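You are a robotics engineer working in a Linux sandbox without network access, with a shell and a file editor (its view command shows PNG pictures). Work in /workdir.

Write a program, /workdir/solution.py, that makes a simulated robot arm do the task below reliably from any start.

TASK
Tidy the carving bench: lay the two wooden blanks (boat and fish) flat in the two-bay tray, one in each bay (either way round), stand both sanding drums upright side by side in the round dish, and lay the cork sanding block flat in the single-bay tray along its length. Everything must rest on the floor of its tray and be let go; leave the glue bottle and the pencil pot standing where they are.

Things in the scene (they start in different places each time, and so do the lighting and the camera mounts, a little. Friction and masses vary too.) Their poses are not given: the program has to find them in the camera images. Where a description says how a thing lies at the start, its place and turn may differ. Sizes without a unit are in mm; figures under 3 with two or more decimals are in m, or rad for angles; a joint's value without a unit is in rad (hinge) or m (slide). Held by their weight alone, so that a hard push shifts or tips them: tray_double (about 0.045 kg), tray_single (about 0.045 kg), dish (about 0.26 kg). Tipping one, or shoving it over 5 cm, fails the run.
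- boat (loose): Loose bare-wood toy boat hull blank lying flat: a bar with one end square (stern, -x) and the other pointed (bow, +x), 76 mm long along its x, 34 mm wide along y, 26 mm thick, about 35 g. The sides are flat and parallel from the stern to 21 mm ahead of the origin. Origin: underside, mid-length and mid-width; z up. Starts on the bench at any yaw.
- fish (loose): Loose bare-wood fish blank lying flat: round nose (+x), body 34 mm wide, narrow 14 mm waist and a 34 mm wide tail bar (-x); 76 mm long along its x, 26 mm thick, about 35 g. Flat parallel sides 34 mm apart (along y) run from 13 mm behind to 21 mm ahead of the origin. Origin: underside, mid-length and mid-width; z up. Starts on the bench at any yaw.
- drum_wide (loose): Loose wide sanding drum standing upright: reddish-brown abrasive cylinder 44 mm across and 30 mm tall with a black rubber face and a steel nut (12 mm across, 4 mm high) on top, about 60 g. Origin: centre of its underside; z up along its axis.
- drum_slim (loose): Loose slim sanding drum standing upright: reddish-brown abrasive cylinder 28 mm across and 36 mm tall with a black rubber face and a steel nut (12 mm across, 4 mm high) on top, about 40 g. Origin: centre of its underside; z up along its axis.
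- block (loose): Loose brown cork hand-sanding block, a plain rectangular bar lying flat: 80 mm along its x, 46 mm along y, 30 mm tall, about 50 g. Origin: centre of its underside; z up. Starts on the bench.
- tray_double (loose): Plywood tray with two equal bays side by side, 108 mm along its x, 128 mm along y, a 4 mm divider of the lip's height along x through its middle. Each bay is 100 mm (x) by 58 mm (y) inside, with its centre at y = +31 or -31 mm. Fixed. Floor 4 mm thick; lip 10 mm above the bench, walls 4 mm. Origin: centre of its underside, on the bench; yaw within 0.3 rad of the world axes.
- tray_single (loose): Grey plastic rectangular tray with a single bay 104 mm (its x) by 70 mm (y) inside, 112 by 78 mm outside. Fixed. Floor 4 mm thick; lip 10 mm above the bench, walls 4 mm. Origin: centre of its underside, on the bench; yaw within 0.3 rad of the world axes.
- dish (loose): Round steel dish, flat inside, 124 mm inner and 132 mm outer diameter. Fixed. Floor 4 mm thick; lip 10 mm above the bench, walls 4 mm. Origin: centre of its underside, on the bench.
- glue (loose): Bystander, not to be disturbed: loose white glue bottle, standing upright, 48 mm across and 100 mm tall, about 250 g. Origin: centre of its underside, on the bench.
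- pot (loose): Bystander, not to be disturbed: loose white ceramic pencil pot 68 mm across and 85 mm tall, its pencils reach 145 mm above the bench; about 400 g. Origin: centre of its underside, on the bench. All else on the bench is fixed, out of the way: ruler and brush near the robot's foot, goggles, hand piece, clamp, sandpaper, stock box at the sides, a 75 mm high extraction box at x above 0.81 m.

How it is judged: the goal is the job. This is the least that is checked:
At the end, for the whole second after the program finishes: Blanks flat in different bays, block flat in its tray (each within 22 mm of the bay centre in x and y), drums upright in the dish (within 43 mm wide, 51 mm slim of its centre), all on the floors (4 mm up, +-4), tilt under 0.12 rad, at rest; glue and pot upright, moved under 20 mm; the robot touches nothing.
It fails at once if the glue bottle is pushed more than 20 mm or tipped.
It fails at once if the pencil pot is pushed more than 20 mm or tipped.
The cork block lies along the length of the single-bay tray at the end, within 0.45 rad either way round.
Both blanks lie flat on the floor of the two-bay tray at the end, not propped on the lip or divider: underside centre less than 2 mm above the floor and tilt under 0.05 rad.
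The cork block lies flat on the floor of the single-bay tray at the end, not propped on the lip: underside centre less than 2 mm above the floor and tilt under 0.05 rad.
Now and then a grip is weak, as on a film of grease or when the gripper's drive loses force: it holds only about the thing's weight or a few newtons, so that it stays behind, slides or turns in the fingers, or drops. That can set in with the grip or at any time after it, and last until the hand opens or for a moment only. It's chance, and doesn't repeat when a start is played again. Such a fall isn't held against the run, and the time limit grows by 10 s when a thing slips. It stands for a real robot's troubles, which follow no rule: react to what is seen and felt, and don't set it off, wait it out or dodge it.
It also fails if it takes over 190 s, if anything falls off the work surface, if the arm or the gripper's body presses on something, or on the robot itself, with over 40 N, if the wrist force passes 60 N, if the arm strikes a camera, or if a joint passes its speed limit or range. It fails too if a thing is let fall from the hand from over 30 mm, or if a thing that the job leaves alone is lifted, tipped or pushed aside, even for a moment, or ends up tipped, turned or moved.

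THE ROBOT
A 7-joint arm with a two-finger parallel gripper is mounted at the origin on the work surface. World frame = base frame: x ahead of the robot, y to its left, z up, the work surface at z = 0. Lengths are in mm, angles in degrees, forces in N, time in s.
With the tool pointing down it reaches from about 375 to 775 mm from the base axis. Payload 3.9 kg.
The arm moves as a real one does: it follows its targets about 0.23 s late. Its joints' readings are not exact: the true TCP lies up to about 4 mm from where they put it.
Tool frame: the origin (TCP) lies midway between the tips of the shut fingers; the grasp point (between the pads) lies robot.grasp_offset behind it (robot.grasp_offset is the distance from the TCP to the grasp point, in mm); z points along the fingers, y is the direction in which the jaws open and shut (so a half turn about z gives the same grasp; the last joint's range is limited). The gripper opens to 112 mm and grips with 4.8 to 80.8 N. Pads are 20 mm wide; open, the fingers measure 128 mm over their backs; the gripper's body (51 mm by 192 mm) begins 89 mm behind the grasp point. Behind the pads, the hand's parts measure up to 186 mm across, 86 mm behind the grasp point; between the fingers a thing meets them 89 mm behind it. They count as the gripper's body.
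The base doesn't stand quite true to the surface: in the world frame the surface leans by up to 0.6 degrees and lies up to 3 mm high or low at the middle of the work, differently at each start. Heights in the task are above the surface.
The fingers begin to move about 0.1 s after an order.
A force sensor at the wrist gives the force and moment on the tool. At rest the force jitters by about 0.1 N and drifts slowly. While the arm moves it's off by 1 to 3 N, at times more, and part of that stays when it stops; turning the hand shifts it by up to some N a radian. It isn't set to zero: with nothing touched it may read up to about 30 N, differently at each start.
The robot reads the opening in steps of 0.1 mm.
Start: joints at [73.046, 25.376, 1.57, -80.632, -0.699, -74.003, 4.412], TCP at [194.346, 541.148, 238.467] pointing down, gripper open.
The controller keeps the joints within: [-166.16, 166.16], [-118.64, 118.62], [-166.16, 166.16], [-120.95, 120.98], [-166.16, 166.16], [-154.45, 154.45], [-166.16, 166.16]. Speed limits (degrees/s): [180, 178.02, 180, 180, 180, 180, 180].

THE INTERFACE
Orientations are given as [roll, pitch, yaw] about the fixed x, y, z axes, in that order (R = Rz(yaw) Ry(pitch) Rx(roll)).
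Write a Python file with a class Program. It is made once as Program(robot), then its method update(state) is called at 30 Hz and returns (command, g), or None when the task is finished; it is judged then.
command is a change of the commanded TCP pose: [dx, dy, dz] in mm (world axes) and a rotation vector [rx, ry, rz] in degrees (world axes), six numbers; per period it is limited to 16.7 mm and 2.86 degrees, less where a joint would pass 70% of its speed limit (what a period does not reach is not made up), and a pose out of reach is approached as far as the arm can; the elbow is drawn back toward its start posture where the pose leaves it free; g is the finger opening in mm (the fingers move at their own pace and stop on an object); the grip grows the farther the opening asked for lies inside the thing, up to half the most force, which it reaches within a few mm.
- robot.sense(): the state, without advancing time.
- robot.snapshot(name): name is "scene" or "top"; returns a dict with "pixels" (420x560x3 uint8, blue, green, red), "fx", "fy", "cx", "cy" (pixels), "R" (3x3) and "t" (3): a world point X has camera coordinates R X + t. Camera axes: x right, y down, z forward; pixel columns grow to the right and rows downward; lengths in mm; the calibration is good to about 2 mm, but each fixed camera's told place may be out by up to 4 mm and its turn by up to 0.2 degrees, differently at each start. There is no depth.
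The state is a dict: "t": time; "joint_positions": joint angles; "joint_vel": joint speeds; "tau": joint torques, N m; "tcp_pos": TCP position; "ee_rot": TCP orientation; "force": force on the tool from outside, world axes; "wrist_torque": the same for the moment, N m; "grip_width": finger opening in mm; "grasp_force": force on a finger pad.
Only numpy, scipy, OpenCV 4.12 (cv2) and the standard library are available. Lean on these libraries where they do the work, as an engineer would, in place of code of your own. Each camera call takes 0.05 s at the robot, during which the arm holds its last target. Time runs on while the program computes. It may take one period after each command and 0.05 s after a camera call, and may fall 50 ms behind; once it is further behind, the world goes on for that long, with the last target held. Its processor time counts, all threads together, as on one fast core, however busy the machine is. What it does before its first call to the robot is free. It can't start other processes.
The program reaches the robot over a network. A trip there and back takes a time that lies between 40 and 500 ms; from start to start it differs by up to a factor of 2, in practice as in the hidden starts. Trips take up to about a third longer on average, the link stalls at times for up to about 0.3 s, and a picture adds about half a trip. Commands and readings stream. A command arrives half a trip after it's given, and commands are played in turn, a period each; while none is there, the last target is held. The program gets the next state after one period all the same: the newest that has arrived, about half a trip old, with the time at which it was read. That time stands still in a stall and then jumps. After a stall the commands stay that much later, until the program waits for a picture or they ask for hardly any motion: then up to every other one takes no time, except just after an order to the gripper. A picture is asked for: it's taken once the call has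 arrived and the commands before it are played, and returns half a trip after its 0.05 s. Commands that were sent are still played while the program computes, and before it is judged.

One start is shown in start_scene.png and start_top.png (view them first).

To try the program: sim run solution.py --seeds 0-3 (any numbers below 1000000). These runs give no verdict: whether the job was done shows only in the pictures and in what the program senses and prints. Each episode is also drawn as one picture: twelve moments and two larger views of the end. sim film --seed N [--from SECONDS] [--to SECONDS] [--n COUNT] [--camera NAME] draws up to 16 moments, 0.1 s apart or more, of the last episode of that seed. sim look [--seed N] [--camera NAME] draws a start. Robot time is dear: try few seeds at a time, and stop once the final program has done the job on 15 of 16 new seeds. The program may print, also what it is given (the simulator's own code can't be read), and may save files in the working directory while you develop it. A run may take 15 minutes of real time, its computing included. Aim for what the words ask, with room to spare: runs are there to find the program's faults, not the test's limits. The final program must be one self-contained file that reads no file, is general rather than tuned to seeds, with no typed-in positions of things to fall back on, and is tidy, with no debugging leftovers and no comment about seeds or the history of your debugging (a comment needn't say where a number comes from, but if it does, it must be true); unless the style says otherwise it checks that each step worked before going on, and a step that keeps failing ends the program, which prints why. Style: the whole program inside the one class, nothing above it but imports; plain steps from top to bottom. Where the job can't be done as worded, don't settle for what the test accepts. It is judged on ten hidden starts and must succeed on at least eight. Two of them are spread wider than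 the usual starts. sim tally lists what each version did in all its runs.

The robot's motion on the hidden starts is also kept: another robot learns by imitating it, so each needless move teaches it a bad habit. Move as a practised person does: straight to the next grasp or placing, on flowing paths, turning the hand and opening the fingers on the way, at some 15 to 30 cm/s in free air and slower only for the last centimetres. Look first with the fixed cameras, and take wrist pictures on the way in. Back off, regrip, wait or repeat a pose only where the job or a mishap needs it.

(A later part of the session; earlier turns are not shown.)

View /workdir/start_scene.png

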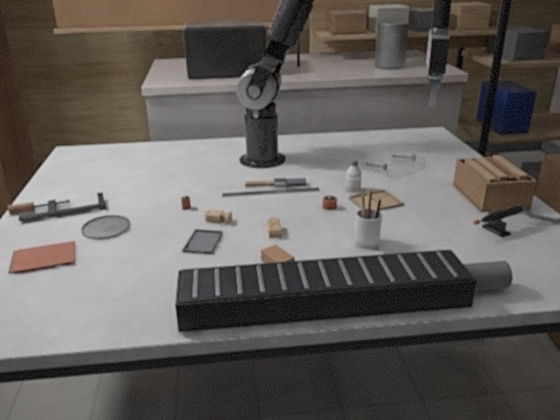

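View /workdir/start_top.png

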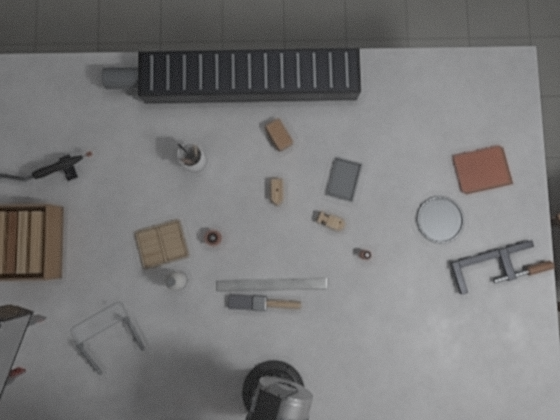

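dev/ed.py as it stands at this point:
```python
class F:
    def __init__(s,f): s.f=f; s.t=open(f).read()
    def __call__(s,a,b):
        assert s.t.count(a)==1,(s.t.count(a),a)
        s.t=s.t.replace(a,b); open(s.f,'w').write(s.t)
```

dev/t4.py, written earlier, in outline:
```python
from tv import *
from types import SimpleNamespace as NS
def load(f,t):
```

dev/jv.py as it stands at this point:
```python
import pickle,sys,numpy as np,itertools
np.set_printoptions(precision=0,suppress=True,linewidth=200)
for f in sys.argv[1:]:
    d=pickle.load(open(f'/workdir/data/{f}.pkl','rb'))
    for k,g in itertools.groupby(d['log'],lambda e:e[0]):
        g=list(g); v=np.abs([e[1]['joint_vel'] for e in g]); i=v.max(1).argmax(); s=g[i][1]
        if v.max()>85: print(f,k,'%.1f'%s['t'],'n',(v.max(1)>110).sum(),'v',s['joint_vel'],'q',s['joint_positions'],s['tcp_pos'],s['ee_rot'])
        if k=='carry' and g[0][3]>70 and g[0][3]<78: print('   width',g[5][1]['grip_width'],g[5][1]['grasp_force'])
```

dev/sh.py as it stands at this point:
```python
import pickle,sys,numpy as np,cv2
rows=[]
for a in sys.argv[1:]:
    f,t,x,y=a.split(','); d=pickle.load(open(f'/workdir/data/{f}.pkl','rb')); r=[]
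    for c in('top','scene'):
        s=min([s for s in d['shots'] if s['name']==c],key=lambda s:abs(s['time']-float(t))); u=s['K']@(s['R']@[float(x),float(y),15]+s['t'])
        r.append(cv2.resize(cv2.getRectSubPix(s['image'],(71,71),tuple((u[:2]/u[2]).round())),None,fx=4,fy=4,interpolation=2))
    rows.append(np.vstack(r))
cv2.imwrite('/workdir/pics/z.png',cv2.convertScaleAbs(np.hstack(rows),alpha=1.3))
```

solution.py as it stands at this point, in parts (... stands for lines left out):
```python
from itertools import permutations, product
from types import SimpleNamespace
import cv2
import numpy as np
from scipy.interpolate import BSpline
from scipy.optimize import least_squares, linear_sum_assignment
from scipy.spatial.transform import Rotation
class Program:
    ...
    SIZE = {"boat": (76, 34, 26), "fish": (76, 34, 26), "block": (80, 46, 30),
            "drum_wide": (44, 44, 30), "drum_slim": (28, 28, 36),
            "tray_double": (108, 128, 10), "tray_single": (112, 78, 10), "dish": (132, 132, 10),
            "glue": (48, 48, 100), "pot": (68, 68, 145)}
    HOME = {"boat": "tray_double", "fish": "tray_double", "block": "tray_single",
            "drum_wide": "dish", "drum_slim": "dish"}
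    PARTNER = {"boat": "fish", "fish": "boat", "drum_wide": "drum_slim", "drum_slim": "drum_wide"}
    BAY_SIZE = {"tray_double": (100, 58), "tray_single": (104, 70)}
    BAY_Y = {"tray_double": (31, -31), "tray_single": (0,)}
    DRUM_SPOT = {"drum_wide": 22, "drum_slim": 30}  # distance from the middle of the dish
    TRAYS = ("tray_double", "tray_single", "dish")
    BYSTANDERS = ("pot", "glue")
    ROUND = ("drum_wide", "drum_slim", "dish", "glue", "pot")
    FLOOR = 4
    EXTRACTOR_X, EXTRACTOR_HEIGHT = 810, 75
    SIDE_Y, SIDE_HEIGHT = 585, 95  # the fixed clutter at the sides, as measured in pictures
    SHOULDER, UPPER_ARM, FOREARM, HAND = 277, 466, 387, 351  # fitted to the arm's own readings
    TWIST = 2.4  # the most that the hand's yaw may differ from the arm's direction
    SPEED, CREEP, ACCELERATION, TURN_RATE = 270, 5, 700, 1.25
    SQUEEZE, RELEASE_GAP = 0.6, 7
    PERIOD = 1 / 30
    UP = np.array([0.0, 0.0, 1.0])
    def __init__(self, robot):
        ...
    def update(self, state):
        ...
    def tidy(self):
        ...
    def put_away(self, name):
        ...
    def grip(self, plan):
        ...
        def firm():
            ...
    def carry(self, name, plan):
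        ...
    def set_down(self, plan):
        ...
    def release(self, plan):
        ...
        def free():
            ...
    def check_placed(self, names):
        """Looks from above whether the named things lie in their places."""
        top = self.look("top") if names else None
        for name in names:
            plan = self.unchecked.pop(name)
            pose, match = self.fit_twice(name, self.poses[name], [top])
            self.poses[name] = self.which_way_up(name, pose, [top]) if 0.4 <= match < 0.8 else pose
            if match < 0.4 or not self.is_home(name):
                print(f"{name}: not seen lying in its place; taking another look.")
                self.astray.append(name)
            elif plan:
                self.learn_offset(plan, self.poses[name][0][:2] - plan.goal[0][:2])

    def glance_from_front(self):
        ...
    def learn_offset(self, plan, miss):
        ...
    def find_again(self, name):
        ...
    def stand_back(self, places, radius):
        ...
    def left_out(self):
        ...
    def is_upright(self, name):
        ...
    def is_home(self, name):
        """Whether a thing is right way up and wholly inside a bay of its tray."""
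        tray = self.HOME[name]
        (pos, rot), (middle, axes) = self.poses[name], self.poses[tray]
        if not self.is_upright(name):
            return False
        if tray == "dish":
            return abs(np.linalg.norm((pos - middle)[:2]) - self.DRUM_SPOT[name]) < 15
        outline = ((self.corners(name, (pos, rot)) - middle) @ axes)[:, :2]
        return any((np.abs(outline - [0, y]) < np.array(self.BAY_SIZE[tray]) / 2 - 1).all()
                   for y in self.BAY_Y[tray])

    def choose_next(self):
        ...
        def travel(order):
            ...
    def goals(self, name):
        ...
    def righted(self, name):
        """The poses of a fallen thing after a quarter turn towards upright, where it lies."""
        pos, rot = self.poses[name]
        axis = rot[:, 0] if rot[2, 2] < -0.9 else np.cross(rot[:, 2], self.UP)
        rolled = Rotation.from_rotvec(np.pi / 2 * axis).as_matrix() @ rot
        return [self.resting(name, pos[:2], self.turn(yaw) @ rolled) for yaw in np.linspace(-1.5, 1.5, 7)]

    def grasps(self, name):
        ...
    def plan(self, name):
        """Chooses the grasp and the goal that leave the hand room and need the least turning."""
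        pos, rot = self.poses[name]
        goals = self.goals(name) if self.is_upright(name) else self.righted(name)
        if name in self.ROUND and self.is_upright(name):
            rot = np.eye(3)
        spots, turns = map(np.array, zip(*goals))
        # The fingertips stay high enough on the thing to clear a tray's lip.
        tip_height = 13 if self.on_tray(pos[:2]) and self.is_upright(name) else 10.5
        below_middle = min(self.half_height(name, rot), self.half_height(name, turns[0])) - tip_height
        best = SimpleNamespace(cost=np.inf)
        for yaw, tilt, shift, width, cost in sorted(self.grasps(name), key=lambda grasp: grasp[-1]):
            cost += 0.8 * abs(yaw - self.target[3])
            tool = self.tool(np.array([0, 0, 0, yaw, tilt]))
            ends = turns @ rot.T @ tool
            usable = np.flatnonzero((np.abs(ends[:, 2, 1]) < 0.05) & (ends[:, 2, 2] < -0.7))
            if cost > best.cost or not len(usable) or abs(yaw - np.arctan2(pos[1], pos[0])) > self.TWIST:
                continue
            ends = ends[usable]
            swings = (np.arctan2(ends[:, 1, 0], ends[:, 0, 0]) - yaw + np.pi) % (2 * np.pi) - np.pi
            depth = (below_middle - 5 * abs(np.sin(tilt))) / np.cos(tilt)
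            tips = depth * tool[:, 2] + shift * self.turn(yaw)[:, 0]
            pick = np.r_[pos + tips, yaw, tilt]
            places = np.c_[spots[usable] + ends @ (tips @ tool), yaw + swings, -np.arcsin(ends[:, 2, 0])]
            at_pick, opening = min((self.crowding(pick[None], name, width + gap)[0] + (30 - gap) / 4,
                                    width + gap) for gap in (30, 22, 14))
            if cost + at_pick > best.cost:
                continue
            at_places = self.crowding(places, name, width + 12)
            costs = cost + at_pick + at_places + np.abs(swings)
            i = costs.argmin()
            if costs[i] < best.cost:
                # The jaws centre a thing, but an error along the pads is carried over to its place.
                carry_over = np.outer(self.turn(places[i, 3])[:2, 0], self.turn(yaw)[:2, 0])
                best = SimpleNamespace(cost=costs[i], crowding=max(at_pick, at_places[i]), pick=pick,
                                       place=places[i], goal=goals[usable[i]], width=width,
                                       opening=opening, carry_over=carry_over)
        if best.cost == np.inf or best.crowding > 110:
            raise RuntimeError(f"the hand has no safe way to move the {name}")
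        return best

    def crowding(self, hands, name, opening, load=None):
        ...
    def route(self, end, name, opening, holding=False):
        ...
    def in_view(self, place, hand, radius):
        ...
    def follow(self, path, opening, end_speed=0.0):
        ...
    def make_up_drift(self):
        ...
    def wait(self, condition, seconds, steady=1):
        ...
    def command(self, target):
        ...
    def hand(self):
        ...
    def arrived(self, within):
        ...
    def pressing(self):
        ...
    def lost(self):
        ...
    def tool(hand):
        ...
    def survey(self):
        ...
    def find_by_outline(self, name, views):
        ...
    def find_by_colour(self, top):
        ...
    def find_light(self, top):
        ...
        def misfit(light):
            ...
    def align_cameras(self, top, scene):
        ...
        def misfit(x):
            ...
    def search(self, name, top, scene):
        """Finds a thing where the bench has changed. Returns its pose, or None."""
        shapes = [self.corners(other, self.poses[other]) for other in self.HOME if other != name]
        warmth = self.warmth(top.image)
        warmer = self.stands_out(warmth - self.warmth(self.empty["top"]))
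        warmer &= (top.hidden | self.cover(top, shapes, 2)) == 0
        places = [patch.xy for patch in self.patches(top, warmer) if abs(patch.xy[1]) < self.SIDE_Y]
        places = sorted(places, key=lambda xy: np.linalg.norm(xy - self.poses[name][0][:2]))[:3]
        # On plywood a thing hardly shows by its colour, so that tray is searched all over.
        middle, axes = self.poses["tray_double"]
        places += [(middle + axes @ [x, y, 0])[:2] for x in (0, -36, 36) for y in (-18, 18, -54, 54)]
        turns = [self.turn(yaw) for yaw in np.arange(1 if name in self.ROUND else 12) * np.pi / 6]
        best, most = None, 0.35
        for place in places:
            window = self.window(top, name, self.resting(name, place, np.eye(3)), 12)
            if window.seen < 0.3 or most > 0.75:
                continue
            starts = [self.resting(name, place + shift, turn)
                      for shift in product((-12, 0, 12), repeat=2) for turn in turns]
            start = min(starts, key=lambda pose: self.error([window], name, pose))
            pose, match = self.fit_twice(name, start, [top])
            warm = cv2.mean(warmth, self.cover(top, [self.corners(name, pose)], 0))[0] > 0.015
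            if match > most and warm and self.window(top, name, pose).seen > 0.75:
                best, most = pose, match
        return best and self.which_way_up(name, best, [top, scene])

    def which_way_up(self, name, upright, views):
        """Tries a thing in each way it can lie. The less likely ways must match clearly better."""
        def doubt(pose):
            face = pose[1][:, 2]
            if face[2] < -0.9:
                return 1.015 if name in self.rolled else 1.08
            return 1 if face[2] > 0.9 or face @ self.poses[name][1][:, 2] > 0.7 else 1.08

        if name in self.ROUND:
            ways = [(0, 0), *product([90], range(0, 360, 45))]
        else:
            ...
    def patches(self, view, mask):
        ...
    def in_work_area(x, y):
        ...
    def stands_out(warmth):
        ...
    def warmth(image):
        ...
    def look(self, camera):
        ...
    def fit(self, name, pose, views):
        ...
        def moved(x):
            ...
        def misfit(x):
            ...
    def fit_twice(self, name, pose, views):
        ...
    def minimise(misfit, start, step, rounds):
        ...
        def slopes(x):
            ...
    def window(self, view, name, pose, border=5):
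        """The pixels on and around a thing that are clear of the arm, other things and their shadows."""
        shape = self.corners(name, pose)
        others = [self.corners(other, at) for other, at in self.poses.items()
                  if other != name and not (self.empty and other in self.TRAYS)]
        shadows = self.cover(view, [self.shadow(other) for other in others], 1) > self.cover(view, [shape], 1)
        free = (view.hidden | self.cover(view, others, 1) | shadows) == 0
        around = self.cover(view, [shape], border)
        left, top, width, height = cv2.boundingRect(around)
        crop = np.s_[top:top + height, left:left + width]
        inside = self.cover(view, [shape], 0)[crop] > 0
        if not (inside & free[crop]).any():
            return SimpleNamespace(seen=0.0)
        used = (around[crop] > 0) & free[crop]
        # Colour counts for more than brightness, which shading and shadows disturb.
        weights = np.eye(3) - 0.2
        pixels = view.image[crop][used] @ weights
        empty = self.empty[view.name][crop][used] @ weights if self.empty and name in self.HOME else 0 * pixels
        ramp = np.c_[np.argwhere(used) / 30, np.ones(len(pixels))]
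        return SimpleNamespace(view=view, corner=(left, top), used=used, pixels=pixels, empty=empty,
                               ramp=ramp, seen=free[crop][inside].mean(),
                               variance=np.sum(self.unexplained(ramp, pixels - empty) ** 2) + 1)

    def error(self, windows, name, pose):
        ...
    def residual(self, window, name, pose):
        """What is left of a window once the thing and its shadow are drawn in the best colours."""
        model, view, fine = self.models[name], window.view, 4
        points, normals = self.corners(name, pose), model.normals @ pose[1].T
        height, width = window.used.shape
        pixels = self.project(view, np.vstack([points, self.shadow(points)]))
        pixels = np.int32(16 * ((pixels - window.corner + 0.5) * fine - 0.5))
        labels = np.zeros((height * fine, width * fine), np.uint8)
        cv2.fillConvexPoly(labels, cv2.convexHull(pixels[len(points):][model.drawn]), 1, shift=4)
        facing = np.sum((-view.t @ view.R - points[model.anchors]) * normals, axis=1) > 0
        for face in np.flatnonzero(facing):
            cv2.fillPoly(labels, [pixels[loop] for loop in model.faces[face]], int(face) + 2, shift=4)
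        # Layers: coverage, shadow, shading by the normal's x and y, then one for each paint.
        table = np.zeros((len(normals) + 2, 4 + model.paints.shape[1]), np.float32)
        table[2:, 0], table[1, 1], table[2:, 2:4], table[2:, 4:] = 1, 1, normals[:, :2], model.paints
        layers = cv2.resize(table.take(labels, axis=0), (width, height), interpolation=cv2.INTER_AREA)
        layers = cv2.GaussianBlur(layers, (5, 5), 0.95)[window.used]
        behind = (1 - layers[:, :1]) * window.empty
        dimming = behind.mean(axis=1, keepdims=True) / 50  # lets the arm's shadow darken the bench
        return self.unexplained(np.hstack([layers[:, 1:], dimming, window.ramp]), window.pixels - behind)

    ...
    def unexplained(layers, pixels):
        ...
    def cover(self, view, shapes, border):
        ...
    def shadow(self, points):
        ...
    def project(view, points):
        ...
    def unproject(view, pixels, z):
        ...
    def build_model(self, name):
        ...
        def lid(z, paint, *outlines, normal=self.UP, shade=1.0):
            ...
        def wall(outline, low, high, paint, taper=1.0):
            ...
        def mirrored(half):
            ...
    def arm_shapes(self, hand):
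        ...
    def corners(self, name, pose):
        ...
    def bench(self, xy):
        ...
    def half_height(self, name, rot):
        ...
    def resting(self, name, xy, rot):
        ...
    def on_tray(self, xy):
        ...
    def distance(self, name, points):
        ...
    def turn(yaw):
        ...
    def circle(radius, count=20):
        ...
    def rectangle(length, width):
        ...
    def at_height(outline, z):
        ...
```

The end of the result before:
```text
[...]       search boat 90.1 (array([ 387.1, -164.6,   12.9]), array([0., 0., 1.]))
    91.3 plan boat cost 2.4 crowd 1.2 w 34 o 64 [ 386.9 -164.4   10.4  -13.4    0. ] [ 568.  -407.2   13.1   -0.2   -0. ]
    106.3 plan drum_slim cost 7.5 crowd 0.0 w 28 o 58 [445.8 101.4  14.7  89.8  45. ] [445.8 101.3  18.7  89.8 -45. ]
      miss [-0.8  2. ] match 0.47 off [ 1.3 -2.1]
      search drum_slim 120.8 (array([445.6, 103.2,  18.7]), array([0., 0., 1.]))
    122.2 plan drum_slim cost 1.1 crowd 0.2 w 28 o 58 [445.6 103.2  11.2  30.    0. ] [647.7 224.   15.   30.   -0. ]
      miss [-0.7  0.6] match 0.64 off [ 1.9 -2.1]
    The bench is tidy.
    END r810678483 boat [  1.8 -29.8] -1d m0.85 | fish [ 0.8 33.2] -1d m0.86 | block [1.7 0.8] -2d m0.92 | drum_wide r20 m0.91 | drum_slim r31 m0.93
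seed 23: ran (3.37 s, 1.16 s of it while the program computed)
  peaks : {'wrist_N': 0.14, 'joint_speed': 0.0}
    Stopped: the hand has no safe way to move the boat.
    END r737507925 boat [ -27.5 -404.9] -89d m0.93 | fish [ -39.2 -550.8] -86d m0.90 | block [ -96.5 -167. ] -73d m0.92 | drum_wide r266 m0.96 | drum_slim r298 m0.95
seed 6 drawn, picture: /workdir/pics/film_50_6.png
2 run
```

```bash
cd /workdir; python3 - <<'E'
import sys; sys.path.insert(0,'dev')
from ed import F
r=F('solution.py')
def between(a,b,new):
    i=r.t.index(a); j=r.t.index(b,i); r(r.t[i:j],new)
r('''            pose, match = self.fit_twice(name, self.poses[name], [top])
''','''            pos, rot = self.poses[name]
            turns = [self.turn(yaw) @ rot for yaw in ((0,) if name in self.ROUND else (-0.3, 0, 0.3))]
            pose, match = self.locate(name, top, pos[:2], range(-24, 25, 8), turns)
''')
between("            window = self.window(top, name, self.resting(name, place","            warm = cv2.mean",'''            pose, match = self.locate(name, top, place, (-12, 0, 12), turns)
''')
r('''                best, most = pose, match
        return best and self.which_way_up(name, best, [top, scene])
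''','''                best, most = pose, match
            if most > 0.75:
                break
        return best and self.which_way_up(name, best, [top, scene])

    def locate(self, name, view, place, shifts, turns):
        """Fits a thing from the best of a grid of poses around a place. Returns pose and match."""
        starts = [self.resting(name, place + shift, turn)
                  for shift in product(shifts, repeat=2) for turn in turns]
        window = self.window(view, name, starts[len(starts) // 2], 13)
        if window.seen < 0.3:
            return starts[len(starts) // 2], 0.0
        return self.fit_twice(name, min(starts, key=lambda pose: self.error([window], name, pose)), [view])
''')
r("self.DRUM_SPOT[name]) < 15","self.DRUM_SPOT[name]) < 13")
E
cat > dev/t5.py <<'E'
from t4 import *
import glob,re
fs=re.findall(r'tidy.\n +END (r\d+)',open('/workdir/dev/runs.log').read());tiles=[];M={}
for f in fs:
    d=pickle.load(open(f'/workdir/data/{f}.pkl','rb')); p,_=load(f,999)
    for s in d['shots'][2:-2]:
        if s['name']!='top': continue
        v=NS(**{**s,'image':s['image'].astype('f4')}); p.poses=dict(s['poses'])
        for n in p.HOME:
            pos,rot=p.poses[n]
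            if p.is_home(n) and not (p.cover(v,[pos+p.at_height(p.circle(38),0)],0)&v.hidden).any():
                t=time.time();q,m=p.locate(n,v,pos[:2],range(-24,25,8),[p.turn(y)@rot for y in ((0,) if n in p.ROUND else (-.3,0,.3))]);t=time.time()-t; M.setdefault(n,[]).append(m)
                if m<.8: q=p.which_way_up(n,q,[v])
                p.poses[n]=q;h=p.is_home(n);p.poses[n]=(pos,rot)
                if m<.55 or not h: print(len(tiles),f,round(s['time']),n,q[0]-pos,'%.2f'%m,h,'%.2fs'%t); tiles.append(tile(p,v,n,q,4,50))
print({n:(len(m),np.percentile(m,[0,5,50])) for n,m in M.items()})
tiles+=[tiles[0]*0]*(-len(tiles)%8); cv2.imwrite('/workdir/pics/z.png',cv2.convertScaleAbs(np.vstack([np.hstack(tiles[i:i+8]) for i in range(0,len(tiles),8)]),alpha=1.3))
E
python3 dev/t5.py
```

View /workdir/pics/z.png

```text
0 r776262539 30 fish [ 2.1  10.14  0.09] 0.67 False 0.09s
1 r160327422 29 fish [0.14 5.94 0.04] 0.53 True 0.08s
2 r167815378 24 fish [-1.77  9.29  0.07] 0.68 False 0.08s
3 r167815378 38 fish [ 1.58 10.13  0.08] 0.67 False 0.08s
4 r609417596 41 drum_slim [ 6.55  1.59 -3.99] 0.55 False 0.05s
5 r609417596 41 drum_slim [11.06  2.19 -3.99] 0.49 False 0.03s
6 r609417596 41 drum_slim [11.63  1.84 -3.99] 0.51 False 0.03s
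7 r609417596 44 drum_slim [ 4.    1.82 -4.  ] 0.50 False 0.03s
8 r641782620 40 boat [-0.79 -5.24  0.  ] 0.53 True 0.08s
9 r641782620 45 boat [ 0.92 -0.57  0.01] 0.54 True 0.07s
10 r641782620 45 boat [ 1.03 -0.26  0.01] 0.54 True 0.08s
11 r641782620 54 boat [ 0.  0. -0.] 0.46 True 0.07s
12 r725376127 11 fish [ 4.44 20.44  0.17] 0.79 False 0.08s
13 r725376127 37 block [-1.86 22.32  0.16] 0.79 False 0.09s
14 r725376127 56 drum_slim [-23.57   0.26  -0.07] 0.69 False 0.03s
15 r725376127 58 drum_slim [-23.05  -0.03  -0.11] 0.70 False 0.03s
16 r725376127 58 drum_slim [-22.99  -0.13  -0.11] 0.72 False 0.04s
17 r732018978 12 drum_slim [21.28  6.42  0.01] 0.72 False 0.05s
18 r732018978 21 boat [-21.54   5.31   0.04] 0.86 False 0.09s
19 r732018978 48 fish [  7.8  -15.14  -0.05] 0.76 False 0.08s
20 r732018978 62 block [ 1.9  24.02  0.08] 0.87 False 0.09s
21 r725247522 26 fish [-5.12 18.6  -0.03] 0.80 False 0.08s
22 r725247522 53 block [-0.68 18.51 -0.05] 0.91 False 0.08s
23 r810678483 90 fish [-1.11  1.45  0.01] 0.50 True 0.08s
{'boat': (60, array([0.46, 0.54, 0.79])), 'fish': (71, array([0.5 , 0.57, 0.75])), 'block': (57, array([0.79, 0.83, 0.89])), 'drum_wide': (71, array([0.84, 0.86, 0.89])), 'drum_slim': (66, array([0.49, 0.59, 0.8 ]))}
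```

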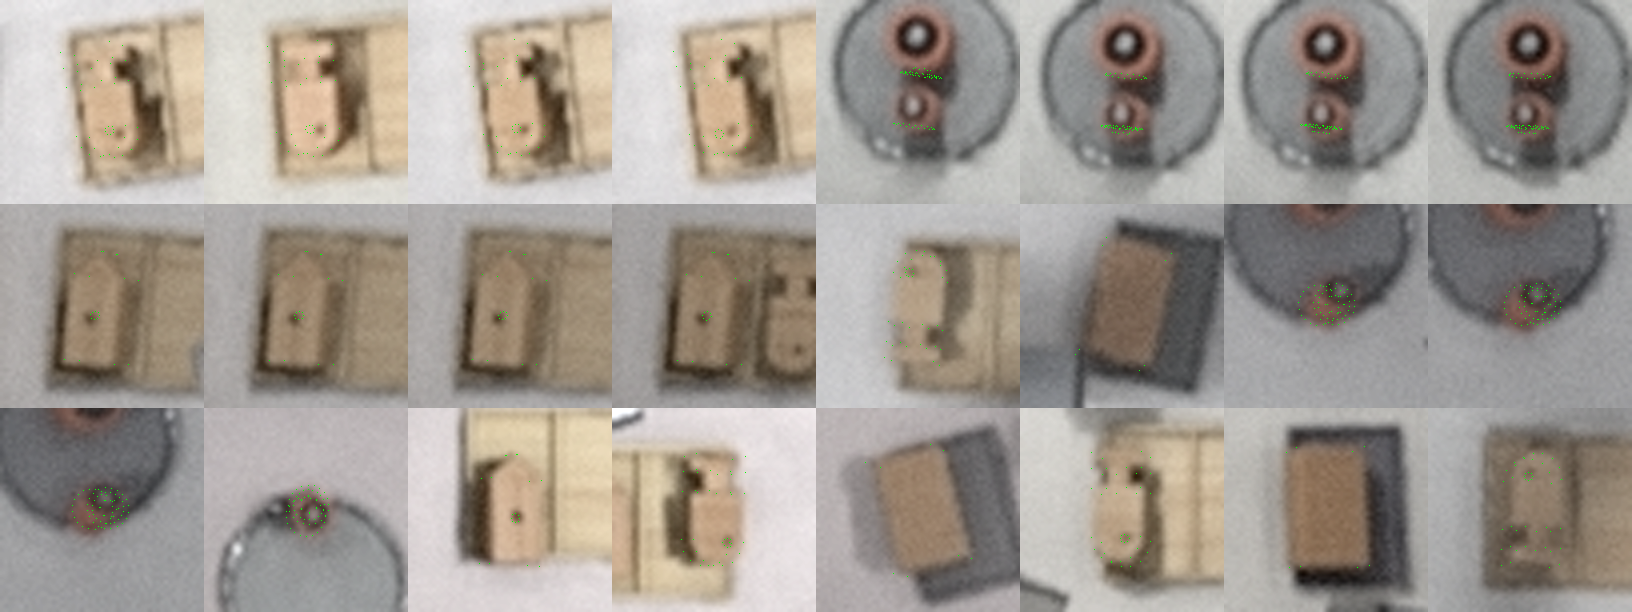

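```bash
cd /workdir; cat > dev/t6.py <<'E'
import t4,tv,re
from t4 import *
from multiprocessing import Pool
src=open('/workdir/solution.py').read()
AO=("np.hstack([layers[:, 1:], dimming","np.hstack([layers[:, 1:], halo*(1-layers[:,:1]), dimming"),("        layers = cv2.GaussianBlur(layers, (5","        halo=cv2.GaussianBlur(layers[...,0].copy(),(0,0),3)[window.used][:,None]\n        layers = cv2.GaussianBlur(layers, (5")
C=lambda w:(("np.eye(3) - 0.2","np.eye(3) - %g"%w),)
NOSH=(("| shadows)",")"),)
PR=(("[3 * x,","[1.5 * x,"),)
V={'base':(),'ao':AO,'c27':C(.27)+PR,'ao c27':AO+C(.27)+PR,'ao c30':AO+C(.30)+PR,'ao c27 nosh':AO+C(.27)+NOSH+PR,'ao c24':AO+C(.24)+PR,'c30':C(.3)+PR}
fs=re.findall(r'tidy.\n +END (r\d+)',open('/workdir/dev/runs.log').read())
def go(k):
  t=src
  for a,b in V[k]: assert a in t,a; t=t.replace(a,b)
  g={};exec(t,g); tv.Program=g['Program']; M={};bad=[];D=[]
  for f in fs:
    d=pickle.load(open(f'/workdir/data/{f}.pkl','rb')); p,VV=load(f,999)
    for s in d['shots'][2:]:
        if s['name']!='top': continue
        v=NS(**{**s,'image':s['image'].astype('f4')}); p.poses=dict(s['poses'])
        for n in ('boat','fish','drum_slim'):
            pos,rot=p.poses[n]
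            if p.is_home(n) and not (p.cover(v,[pos+p.at_height(p.circle(38),0)],0)&v.hidden).any():
                q,m=p.locate(n,v,pos[:2],range(-24,25,4 if n in p.ROUND else 8),[p.turn(y)@rot for y in ((0,) if n in p.ROUND else (-.3,0,.3))]); M.setdefault(n,[]).append(m)
                if m<.8: q=p.which_way_up(n,q,[v])
                p.poses[n]=q;h=p.is_home(n);p.poses[n]=(pos,rot)
                if not h: bad.append(f[1:4]+n[-4:]+str(round(s['time'])))
                if s is d['shots'][-2] and n not in p.ROUND:
                    r,m=p.fit_twice(n,(pos,rot),VV[1:])
                    if m>.6: D.append(abs(r[0][1]-q[0][1]))
  return k,{n:np.percentile(m,[0,5,50]) for n,m in M.items()},np.percentile(D,[50,90,100]),' '.join(bad)
for r in Pool(4).map(go,V): print(*r)
E
python3 dev/t6.py
```

```text
base {'boat': array([0.45, 0.54, 0.78]), 'fish': array([0.5 , 0.57, 0.75]), 'drum_slim': array([0.47, 0.57, 0.81])} [1.07 4.76 9.56] 776fish30 167fish24 167fish38 609slim41 609slim41 609slim41 609slim44 609slim44 725fish11 725slim56 725slim58 725slim58 725boat66 732slim12 732boat21 732fish48 725fish26
ao {'boat': array([0.61, 0.71, 0.83]), 'fish': array([0.56, 0.71, 0.82]), 'drum_slim': array([0.53, 0.65, 0.84])} [0.87 2.73 5.48] 167fish24 167fish38 609slim41 609slim41 609slim41 609slim44 609slim44 725fish11 725slim56 725slim58 725slim58 732slim12 732boat21 732fish48 725fish26
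c27 {'boat': array([0.52, 0.59, 0.8 ]), 'fish': array([0.5 , 0.58, 0.76]), 'drum_slim': array([0.57, 0.66, 0.86])} [1.   2.87 9.97] 609slim41 609slim41 609slim41 609slim44 609slim44 604boat25 725fish11 725slim56 725slim58 725slim58 732slim12 732boat21 732fish48 725fish26 725slim26 725slim35 725slim41 725slim53 725slim54 725slim54 725slim62 725slim62
ao c27 {'boat': array([0.65, 0.73, 0.85]), 'fish': array([0.57, 0.7 , 0.81]), 'drum_slim': array([0.72, 0.77, 0.89])} [0.97 2.28 4.63] 609slim41 609slim41 609slim41 609slim44 609slim44 725fish11 725slim56 725slim58 725slim58 732slim12 732boat21 732fish48 725fish26 725slim35 725slim53 725slim54
ao c30 {'boat': array([0.72, 0.77, 0.86]), 'fish': array([0.59, 0.71, 0.81]), 'drum_slim': array([0.84, 0.85, 0.92])} [0.85 1.68 2.87] 604fish10 604fish39 604fish39 725fish11 725slim56 725slim58 725slim58 732slim12 732boat21 732fish48 725fish26 725slim26 725slim35 725slim41 725slim53 725slim54 725slim54 725slim62 725slim62
ao c27 nosh {'boat': array([0.65, 0.73, 0.84]), 'fish': array([0.57, 0.7 , 0.81]), 'drum_slim': array([0.6 , 0.67, 0.89])} [0.91 2.61 5.23] 609slim41 609slim41 609slim41 609slim44 609slim44 725fish11 725slim56 725slim58 725slim58 732slim12 732boat21 732fish48 725fish26 725slim35 725slim41 725slim53 725slim54 725slim62
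ao c24 {'boat': array([0.62, 0.72, 0.84]), 'fish': array([0.56, 0.7 , 0.82]), 'drum_slim': array([0.57, 0.69, 0.86])} [0.96 2.52 5.25] 609slim41 609slim41 609slim41 609slim44 609slim44 725fish11 725slim56 725slim58 725slim58 732slim12 732boat21 732fish48 725fish26
c30 {'boat': array([0.63, 0.67, 0.83]), 'fish': array([0.53, 0.59, 0.77]), 'drum_slim': array([0.77, 0.82, 0.9 ])} [0.97 2.45 9.33] 609slim41 609slim44 609slim44 604fish39 725fish11 725slim56 725slim58 725slim58 725fish66 732slim12 732boat21 732boat35 732fish48 732boat55 732boat55 732boat76 725fish26 725slim26 725slim35 725slim41 725slim53 725slim54 725slim54 725slim62 725slim62
```

```bash
cd /workdir; python3 - <<'E'
import sys; sys.path.insert(0,'dev')
from ed import F
r=F('solution.py')
r("np.eye(3) - 0.2","np.eye(3) - (0.29 if name in self.HOME else 0.2)")
r("[3 * x,","[1.5 * x,")
r("        layers = cv2.GaussianBlur(layers, (5","        halo = cv2.GaussianBlur(layers[..., 0], (0, 0), 3)[window.used]  # the dusk around a thing\n        layers = cv2.GaussianBlur(layers, (5")
r('''        behind = (1 - layers[:, :1]) * window.empty
        dimming = behind.mean(axis=1, keepdims=True) / 50''','''        bare = 1 - layers[:, 0]
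        behind = bare[:, None] * window.empty
        dimming = behind.mean(axis=1) / 20''')
r("np.hstack([layers[:, 1:], dimming, window.ramp])","np.c_[layers[:, 1:], bare * halo, dimming, window.ramp]")
r("# the dusk around a thing","# soft shade around a thing")
r('''            turns = [self.turn(yaw) @ rot for yaw in ((0,) if name in self.ROUND else (-0.3, 0, 0.3))]
            pose, match = self.locate(name, top, pos[:2], range(-24, 25, 8), turns)
''','''            step, yaws = (4, [0]) if name in self.ROUND else (8, [-0.3, 0, 0.3])
            turns = [self.turn(yaw) @ rot for yaw in yaws]
            pose, match = self.locate(name, top, pos[:2], range(-24, 25, step), turns)
''')
r('''        turns = [self.turn(yaw) for yaw in np.arange(1 if name in self.ROUND else 12) * np.pi / 6]
''','''        step, yaws = (4, [0]) if name in self.ROUND else (12, np.arange(12) * np.pi / 6)
        turns = [self.turn(yaw) for yaw in yaws]
''')
r("place, (-12, 0, 12), turns","place, range(-12, 13, step), turns")
E
cat > dev/t7.py <<'E'
from t4 import *
for f,t,n in [('r360228762',13.1,'boat'),('r360228762',24.5,'fish'),('r360228762',36.3,'block'),('r360228762',46.5,'drum_wide'),('r360228762',59,'drum_slim'),('r330791367',11.9,'boat'),('r330791367',22.1,'fish'),('r330791367',46.8,'drum_slim'),('r810678483',45.3,'drum_slim'),('r810678483',120.8,'drum_slim'),('r609417596',41.4,'drum_slim'),('r725376127',57.8,'drum_slim'),('r732018978',16.5,'drum_slim'),('r725247522',31.8,'drum_slim'),('r167815378',13.1,'drum_slim'),('r330791367',37.1,'drum_wide'),('r725376127',15.3,'fish'),('r732018978',24.9,'boat'),('r360228762',98.6,'fish')]:
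    p,V=load(f,t); w=p.which_way_up; p.which_way_up=lambda n,u,v:u; u=p.search(n,*V); q=w(n,u,V); W=[x for x in (p.window(v,n,u,7) for v in V) if x.seen>.4]
    print(f,t,n,'upright match %.2f'%p.fit(n,u,V[:1])[1],q[0],q[1][:,2],'ratio %.2f'%(p.error(W,n,p.fit(n,u,V)[0])/p.error(W,n,q)))
print('absent things: best false match')
for f in 'r609417596 r606815499 r604362881 r604479471 r632291781 r625579580 r631721430 r641782620'.split():
    p,V=load(f,999); d=pickle.load(open(f'/workdir/data/{f}.pkl','rb')); o=[]
    for s in [s for s in d['shots'][2:] if s['name']=='top'][:3]:
      for n in ('fish','drum_slim','block'):
        v=NS(**{**s,'image':s['image'].astype('f4')}); p.poses=dict(s['poses']); v.hidden=v.hidden|p.cover(v,[p.corners(n,p.poses[n])],9); p.which_way_up=lambda n,u,v:u
        u=p.search(n,v,v); o.append('-' if u is None else '%s %.2f'%(n[-4:],p.fit(n,u,[v])[1]))
    print(f,*o)
E
python3 dev/t7.py; python3 dev/tv.py 0 24
```

```text
r360228762 13.1 boat upright match 0.86 [ 390.5  -160.99   17.15] [-0.21 -0.98  0.  ] ratio 2.89
r360228762 24.5 fish upright match 0.81 [414.09 265.71  18.14] [ 0.43 -0.9   0.  ] ratio 1.52
r360228762 36.3 block upright match 0.75 [ 553.89 -181.24   22.42] [0.55 0.83 0.  ] ratio 3.92
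r360228762 46.5 drum_wide upright match 0.92 [ 428.51 -404.72   21.38] [0.88 0.48 0.  ] ratio 2.39
r360228762 59 drum_slim upright match 0.96 [446.5   99.55  14.6 ] [ 0.62 -0.78  0.  ] ratio 2.07
r330791367 11.9 boat upright match 0.86 [ 462.28 -211.43   16.91] [-0.83 -0.56  0.  ] ratio 1.32
r330791367 22.1 fish upright match 0.89 [491.86 203.41  16.31] [-0. -1.  0.] ratio 1.57
r330791367 46.8 drum_slim upright match 0.94 [ 414.59 -339.61   14.36] [0.14 0.99 0.  ] ratio 2.12
r810678483 45.3 drum_slim upright match 0.95 [446.63 100.18  14.65] [0.07 1.   0.  ] ratio 1.94
r810678483 120.8 drum_slim upright match 0.95 [444.77 103.42  18.65] [0. 0. 1.] ratio 1.00
r609417596 41.4 drum_slim upright match 0.80 [507.91 280.37  20.13] [ 0.99 -0.16  0.  ] ratio 1.19
r725376127 57.8 drum_slim upright match 0.92 [ 443.14 -384.34   17.72] [0. 0. 1.] ratio 1.65
r732018978 16.5 drum_slim upright match 0.85 [ 708.91 -105.11   22.67] [0. 0. 1.] ratio 0.99
r725247522 31.8 drum_slim upright match 0.88 [ 534.44 -177.92   22.43] [0. 0. 1.] ratio 1.00
r167815378 13.1 drum_slim upright match 0.94 [386.11 327.78  21.56] [0. 0. 1.] ratio 1.00
r330791367 37.1 drum_wide upright match 0.95 [464.21  32.56  14.66] [0. 0. 1.] ratio 1.00
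r725376127 15.3 fish upright match 0.70 [574.08 207.44  17.47] [0. 0. 1.] ratio 1.00
r732018978 24.9 boat upright match 0.88 [ 421.04 -387.38   16.81] [0. 0. 1.] ratio 1.00
r360228762 98.6 fish upright match 0.72 [ 555.12 -323.68   16.07] [0. 0. 1.] ratio 1.01
absent things: best false match
r609417596 - slim 0.52 - - - - - - -
r606815499 - - - - - - - slim 0.48 lock 0.45
r604362881 - - - - - - - slim 0.56 -
r604479471 - slim 0.41 - - slim 0.62 - - - -
r632291781 - - - - - - - - -
r625579580 - slim 0.54 - - slim 0.55 - - - -
r631721430 - - - - slim 0.75 - - slim 0.72 -
r641782620 - - - - - - - - -
0 1.31s [ 0.42 -0.87] [ 1.66 -0.17  0.34] [0.96 0.93 0.98 0.95 0.96 0.94 0.96 0.89 0.93 0.84] [0.2 0.9 1.8 0.5 1.4 2.1 0.8 0.9 2.  0.9]
1 1.31s [ 0.7  -0.37] [-1.26 -0.19 -0.04] [0.96 0.95 0.96 0.96 0.93 0.91 0.97 0.93 0.67 0.86] [ 0.2  1.5  2.8  1.9  2.7  0.6  0.3  1.2 16.   1.9]
2 1.29s [-0.22 -0.78] [ 0.48 -0.34  0.28] [0.95 0.94 0.97 0.95 0.94 0.94 0.97 0.9  0.93 0.9 ] [0.6 1.5 4.  3.8 5.8 4.2 0.5 1.7 8.2 4. ]
3 1.27s [-0.53 -0.71] [-0.74 -0.08  0.01] [0.95 0.95 0.96 0.96 0.94 0.92 0.97 0.87 0.81 0.92] [ 0.9  0.2  0.9  1.2  1.1  0.5  0.7  1.  10.   9.5]
4 1.26s [0.77 0.01] [ 0.98 -0.3  -0.05] [0.94 0.94 0.95 0.96 0.96 0.92 0.95 0.91 0.93 0.82] [0.4 0.5 1.5 3.7 2.2 0.4 0.9 0.3 0.2 1.5]
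5 1.35s [ 0.2  -0.84] [-0.23 -0.16  0.46] [0.95 0.93 0.97 0.96 0.96 0.66 0.97 0.95 0.63 0.78] [ 0.   1.1  0.6  0.   3.1  0.6  1.7  1.2 13.8  3.9]
6 1.32s [ 0.81 -0.3 ] [-0.14 -0.19  0.09] [0.95 0.92 0.96 0.96 0.94 0.94 0.97 0.85 0.77 0.83] [0.1 0.3 2.5 1.7 5.  1.  0.  0.9 1.1 4.2]
7 1.33s [-0.76 -0.31] [ 0.83 -0.1   0.16] [0.96 0.93 0.96 0.95 0.96 0.87 0.97 0.88 0.85 0.93] [1.4 1.5 0.6 1.3 0.  2.4 0.2 2.5 0.7 2.1]
8 1.31s [0.61 0.53] [-0.95 -0.5  -0.08] [0.95 0.93 0.96 0.93 0.95 0.94 0.96 0.91 0.93 0.89] [2.4 0.  3.2 2.5 1.5 2.  2.  1.5 4.7 2.9]
9 1.25s [ 0.33 -0.75] [ 0.56 -0.25 -0.06] [0.94 0.91 0.97 0.95 0.95 0.89 0.96 0.9  0.9  0.76] [4.8 1.1 8.2 0.3 1.8 2.  0.1 4.  7.  2.2]
10 1.30s [ 0.6  -0.42] [-0.55 -0.19  0.14] [0.95 0.95 0.97 0.92 0.95 0.86 0.96 0.87 0.93 0.79] [0.3 1.6 1.8 3.6 2.5 1.7 0.3 0.7 5.  4.1]
11 1.24s [0.71 0.27] [-0.78 -0.04 -0.14] [0.96 0.94 0.96 0.96 0.95 0.91 0.98 0.84 0.76 0.83] [0.  0.9 1.1 0.7 1.7 0.5 0.1 0.5 8.1 0.8]
12 1.22s [-0.09  0.85] [-0.89 -0.01 -0.2 ] [0.96 0.94 0.97 0.96 0.94 0.88 0.96 0.74 0.9  0.88] [3.8 1.  1.5 2.6 1.7 1.5 1.  3.4 6.9 1. ]
13 1.22s [-0.01 -0.58] [ 0.63 -0.19  0.02] [0.95 0.94 0.96 0.95 0.93 0.63 0.97 0.81 0.93 0.87] [0.9 0.8 1.  0.1 1.7 2.9 2.6 1.8 4.1 1. ]
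14 1.25s [-0.62  0.23] [-0.46 -0.09 -0.09] [0.95 0.93 0.97 0.97 0.96 0.93 0.96 0.82 0.82 0.86] [0.1 0.2 1.5 3.9 2.2 0.9 0.2 0.8 6.4 6.6]
15 1.30s [-0.41  0.46] [-0.87 -0.17  0.19] [0.95 0.93 0.96 0.94 0.94 0.93 0.96 0.79 0.94 0.92] [1.7 0.7 1.5 3.  7.5 0.9 5.9 2.9 9.2 4.3]
16 1.27s [0.11 0.66] [-1.01 -0.39 -0.05] [0.95 0.94 0.96 0.96 0.94 0.91 0.97 0.77 0.9  0.79] [1.2 2.1 1.5 1.3 0.7 0.4 0.1 1.3 7.3 0.5]
17 1.26s [ 0.32 -0.66] [-1.    0.11  0.3 ] [0.95 0.92 0.97 0.97 0.89 0.93 0.97 0.93 0.89 0.89] [1.  0.4 1.3 1.2 0.1 2.2 1.3 1.8 2.7 3.6]
18 1.27s [ 0.81 -0.17] [-0.43  0.02  0.16] [0.95 0.91 0.96 0.95 0.93 0.88 0.96 0.9  0.81 0.82] [2.9 1.  0.6 1.2 1.  1.  0.3 0.8 4.5 1.3]
19 1.25s [0.04 0.55] [ 0.98 -0.11  0.29] [0.94 0.94 0.96 0.96 0.9  0.92 0.95 0.85 0.94 0.76] [0.7 0.4 0.6 1.  0.  0.7 1.  0.7 5.9 3.5]
20 1.31s [0.48 0.47] [ 0.06 -0.03 -0.27] [0.94 0.91 0.94 0.93 0.89 0.89 0.97 0.88 0.91 0.83] [3.3 0.5 1.1 1.1 0.1 0.6 1.1 2.8 5.3 3.2]
21 1.37s [-0.6  -0.42] [ 0.82 -0.63 -0.19] [0.94 0.91 0.96 0.95 0.95 0.79 0.96 0.9  0.87 0.92] [ 0.7  0.9  0.1  2.1  3.4  2.1  0.6  1.  13.3  4.7]
22 1.25s [-0.63 -0.44] [-0.16 -0.38 -0.05] [0.94 0.93 0.96 0.96 0.96 0.84 0.98 0.9  0.92 0.87] [0.4 1.  0.8 4.2 4.1 1.7 0.3 1.2 4.1 1. ]
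23 1.26s [-0.61  0.17] [ 0.52 -0.23 -0.09] [0.95 0.94 0.96 0.94 0.9  0.89 0.96 0.9  0.87 0.87] [1.1 0.2 0.9 0.2 0.9 3.6 0.9 0.4 8.1 2.3]
```

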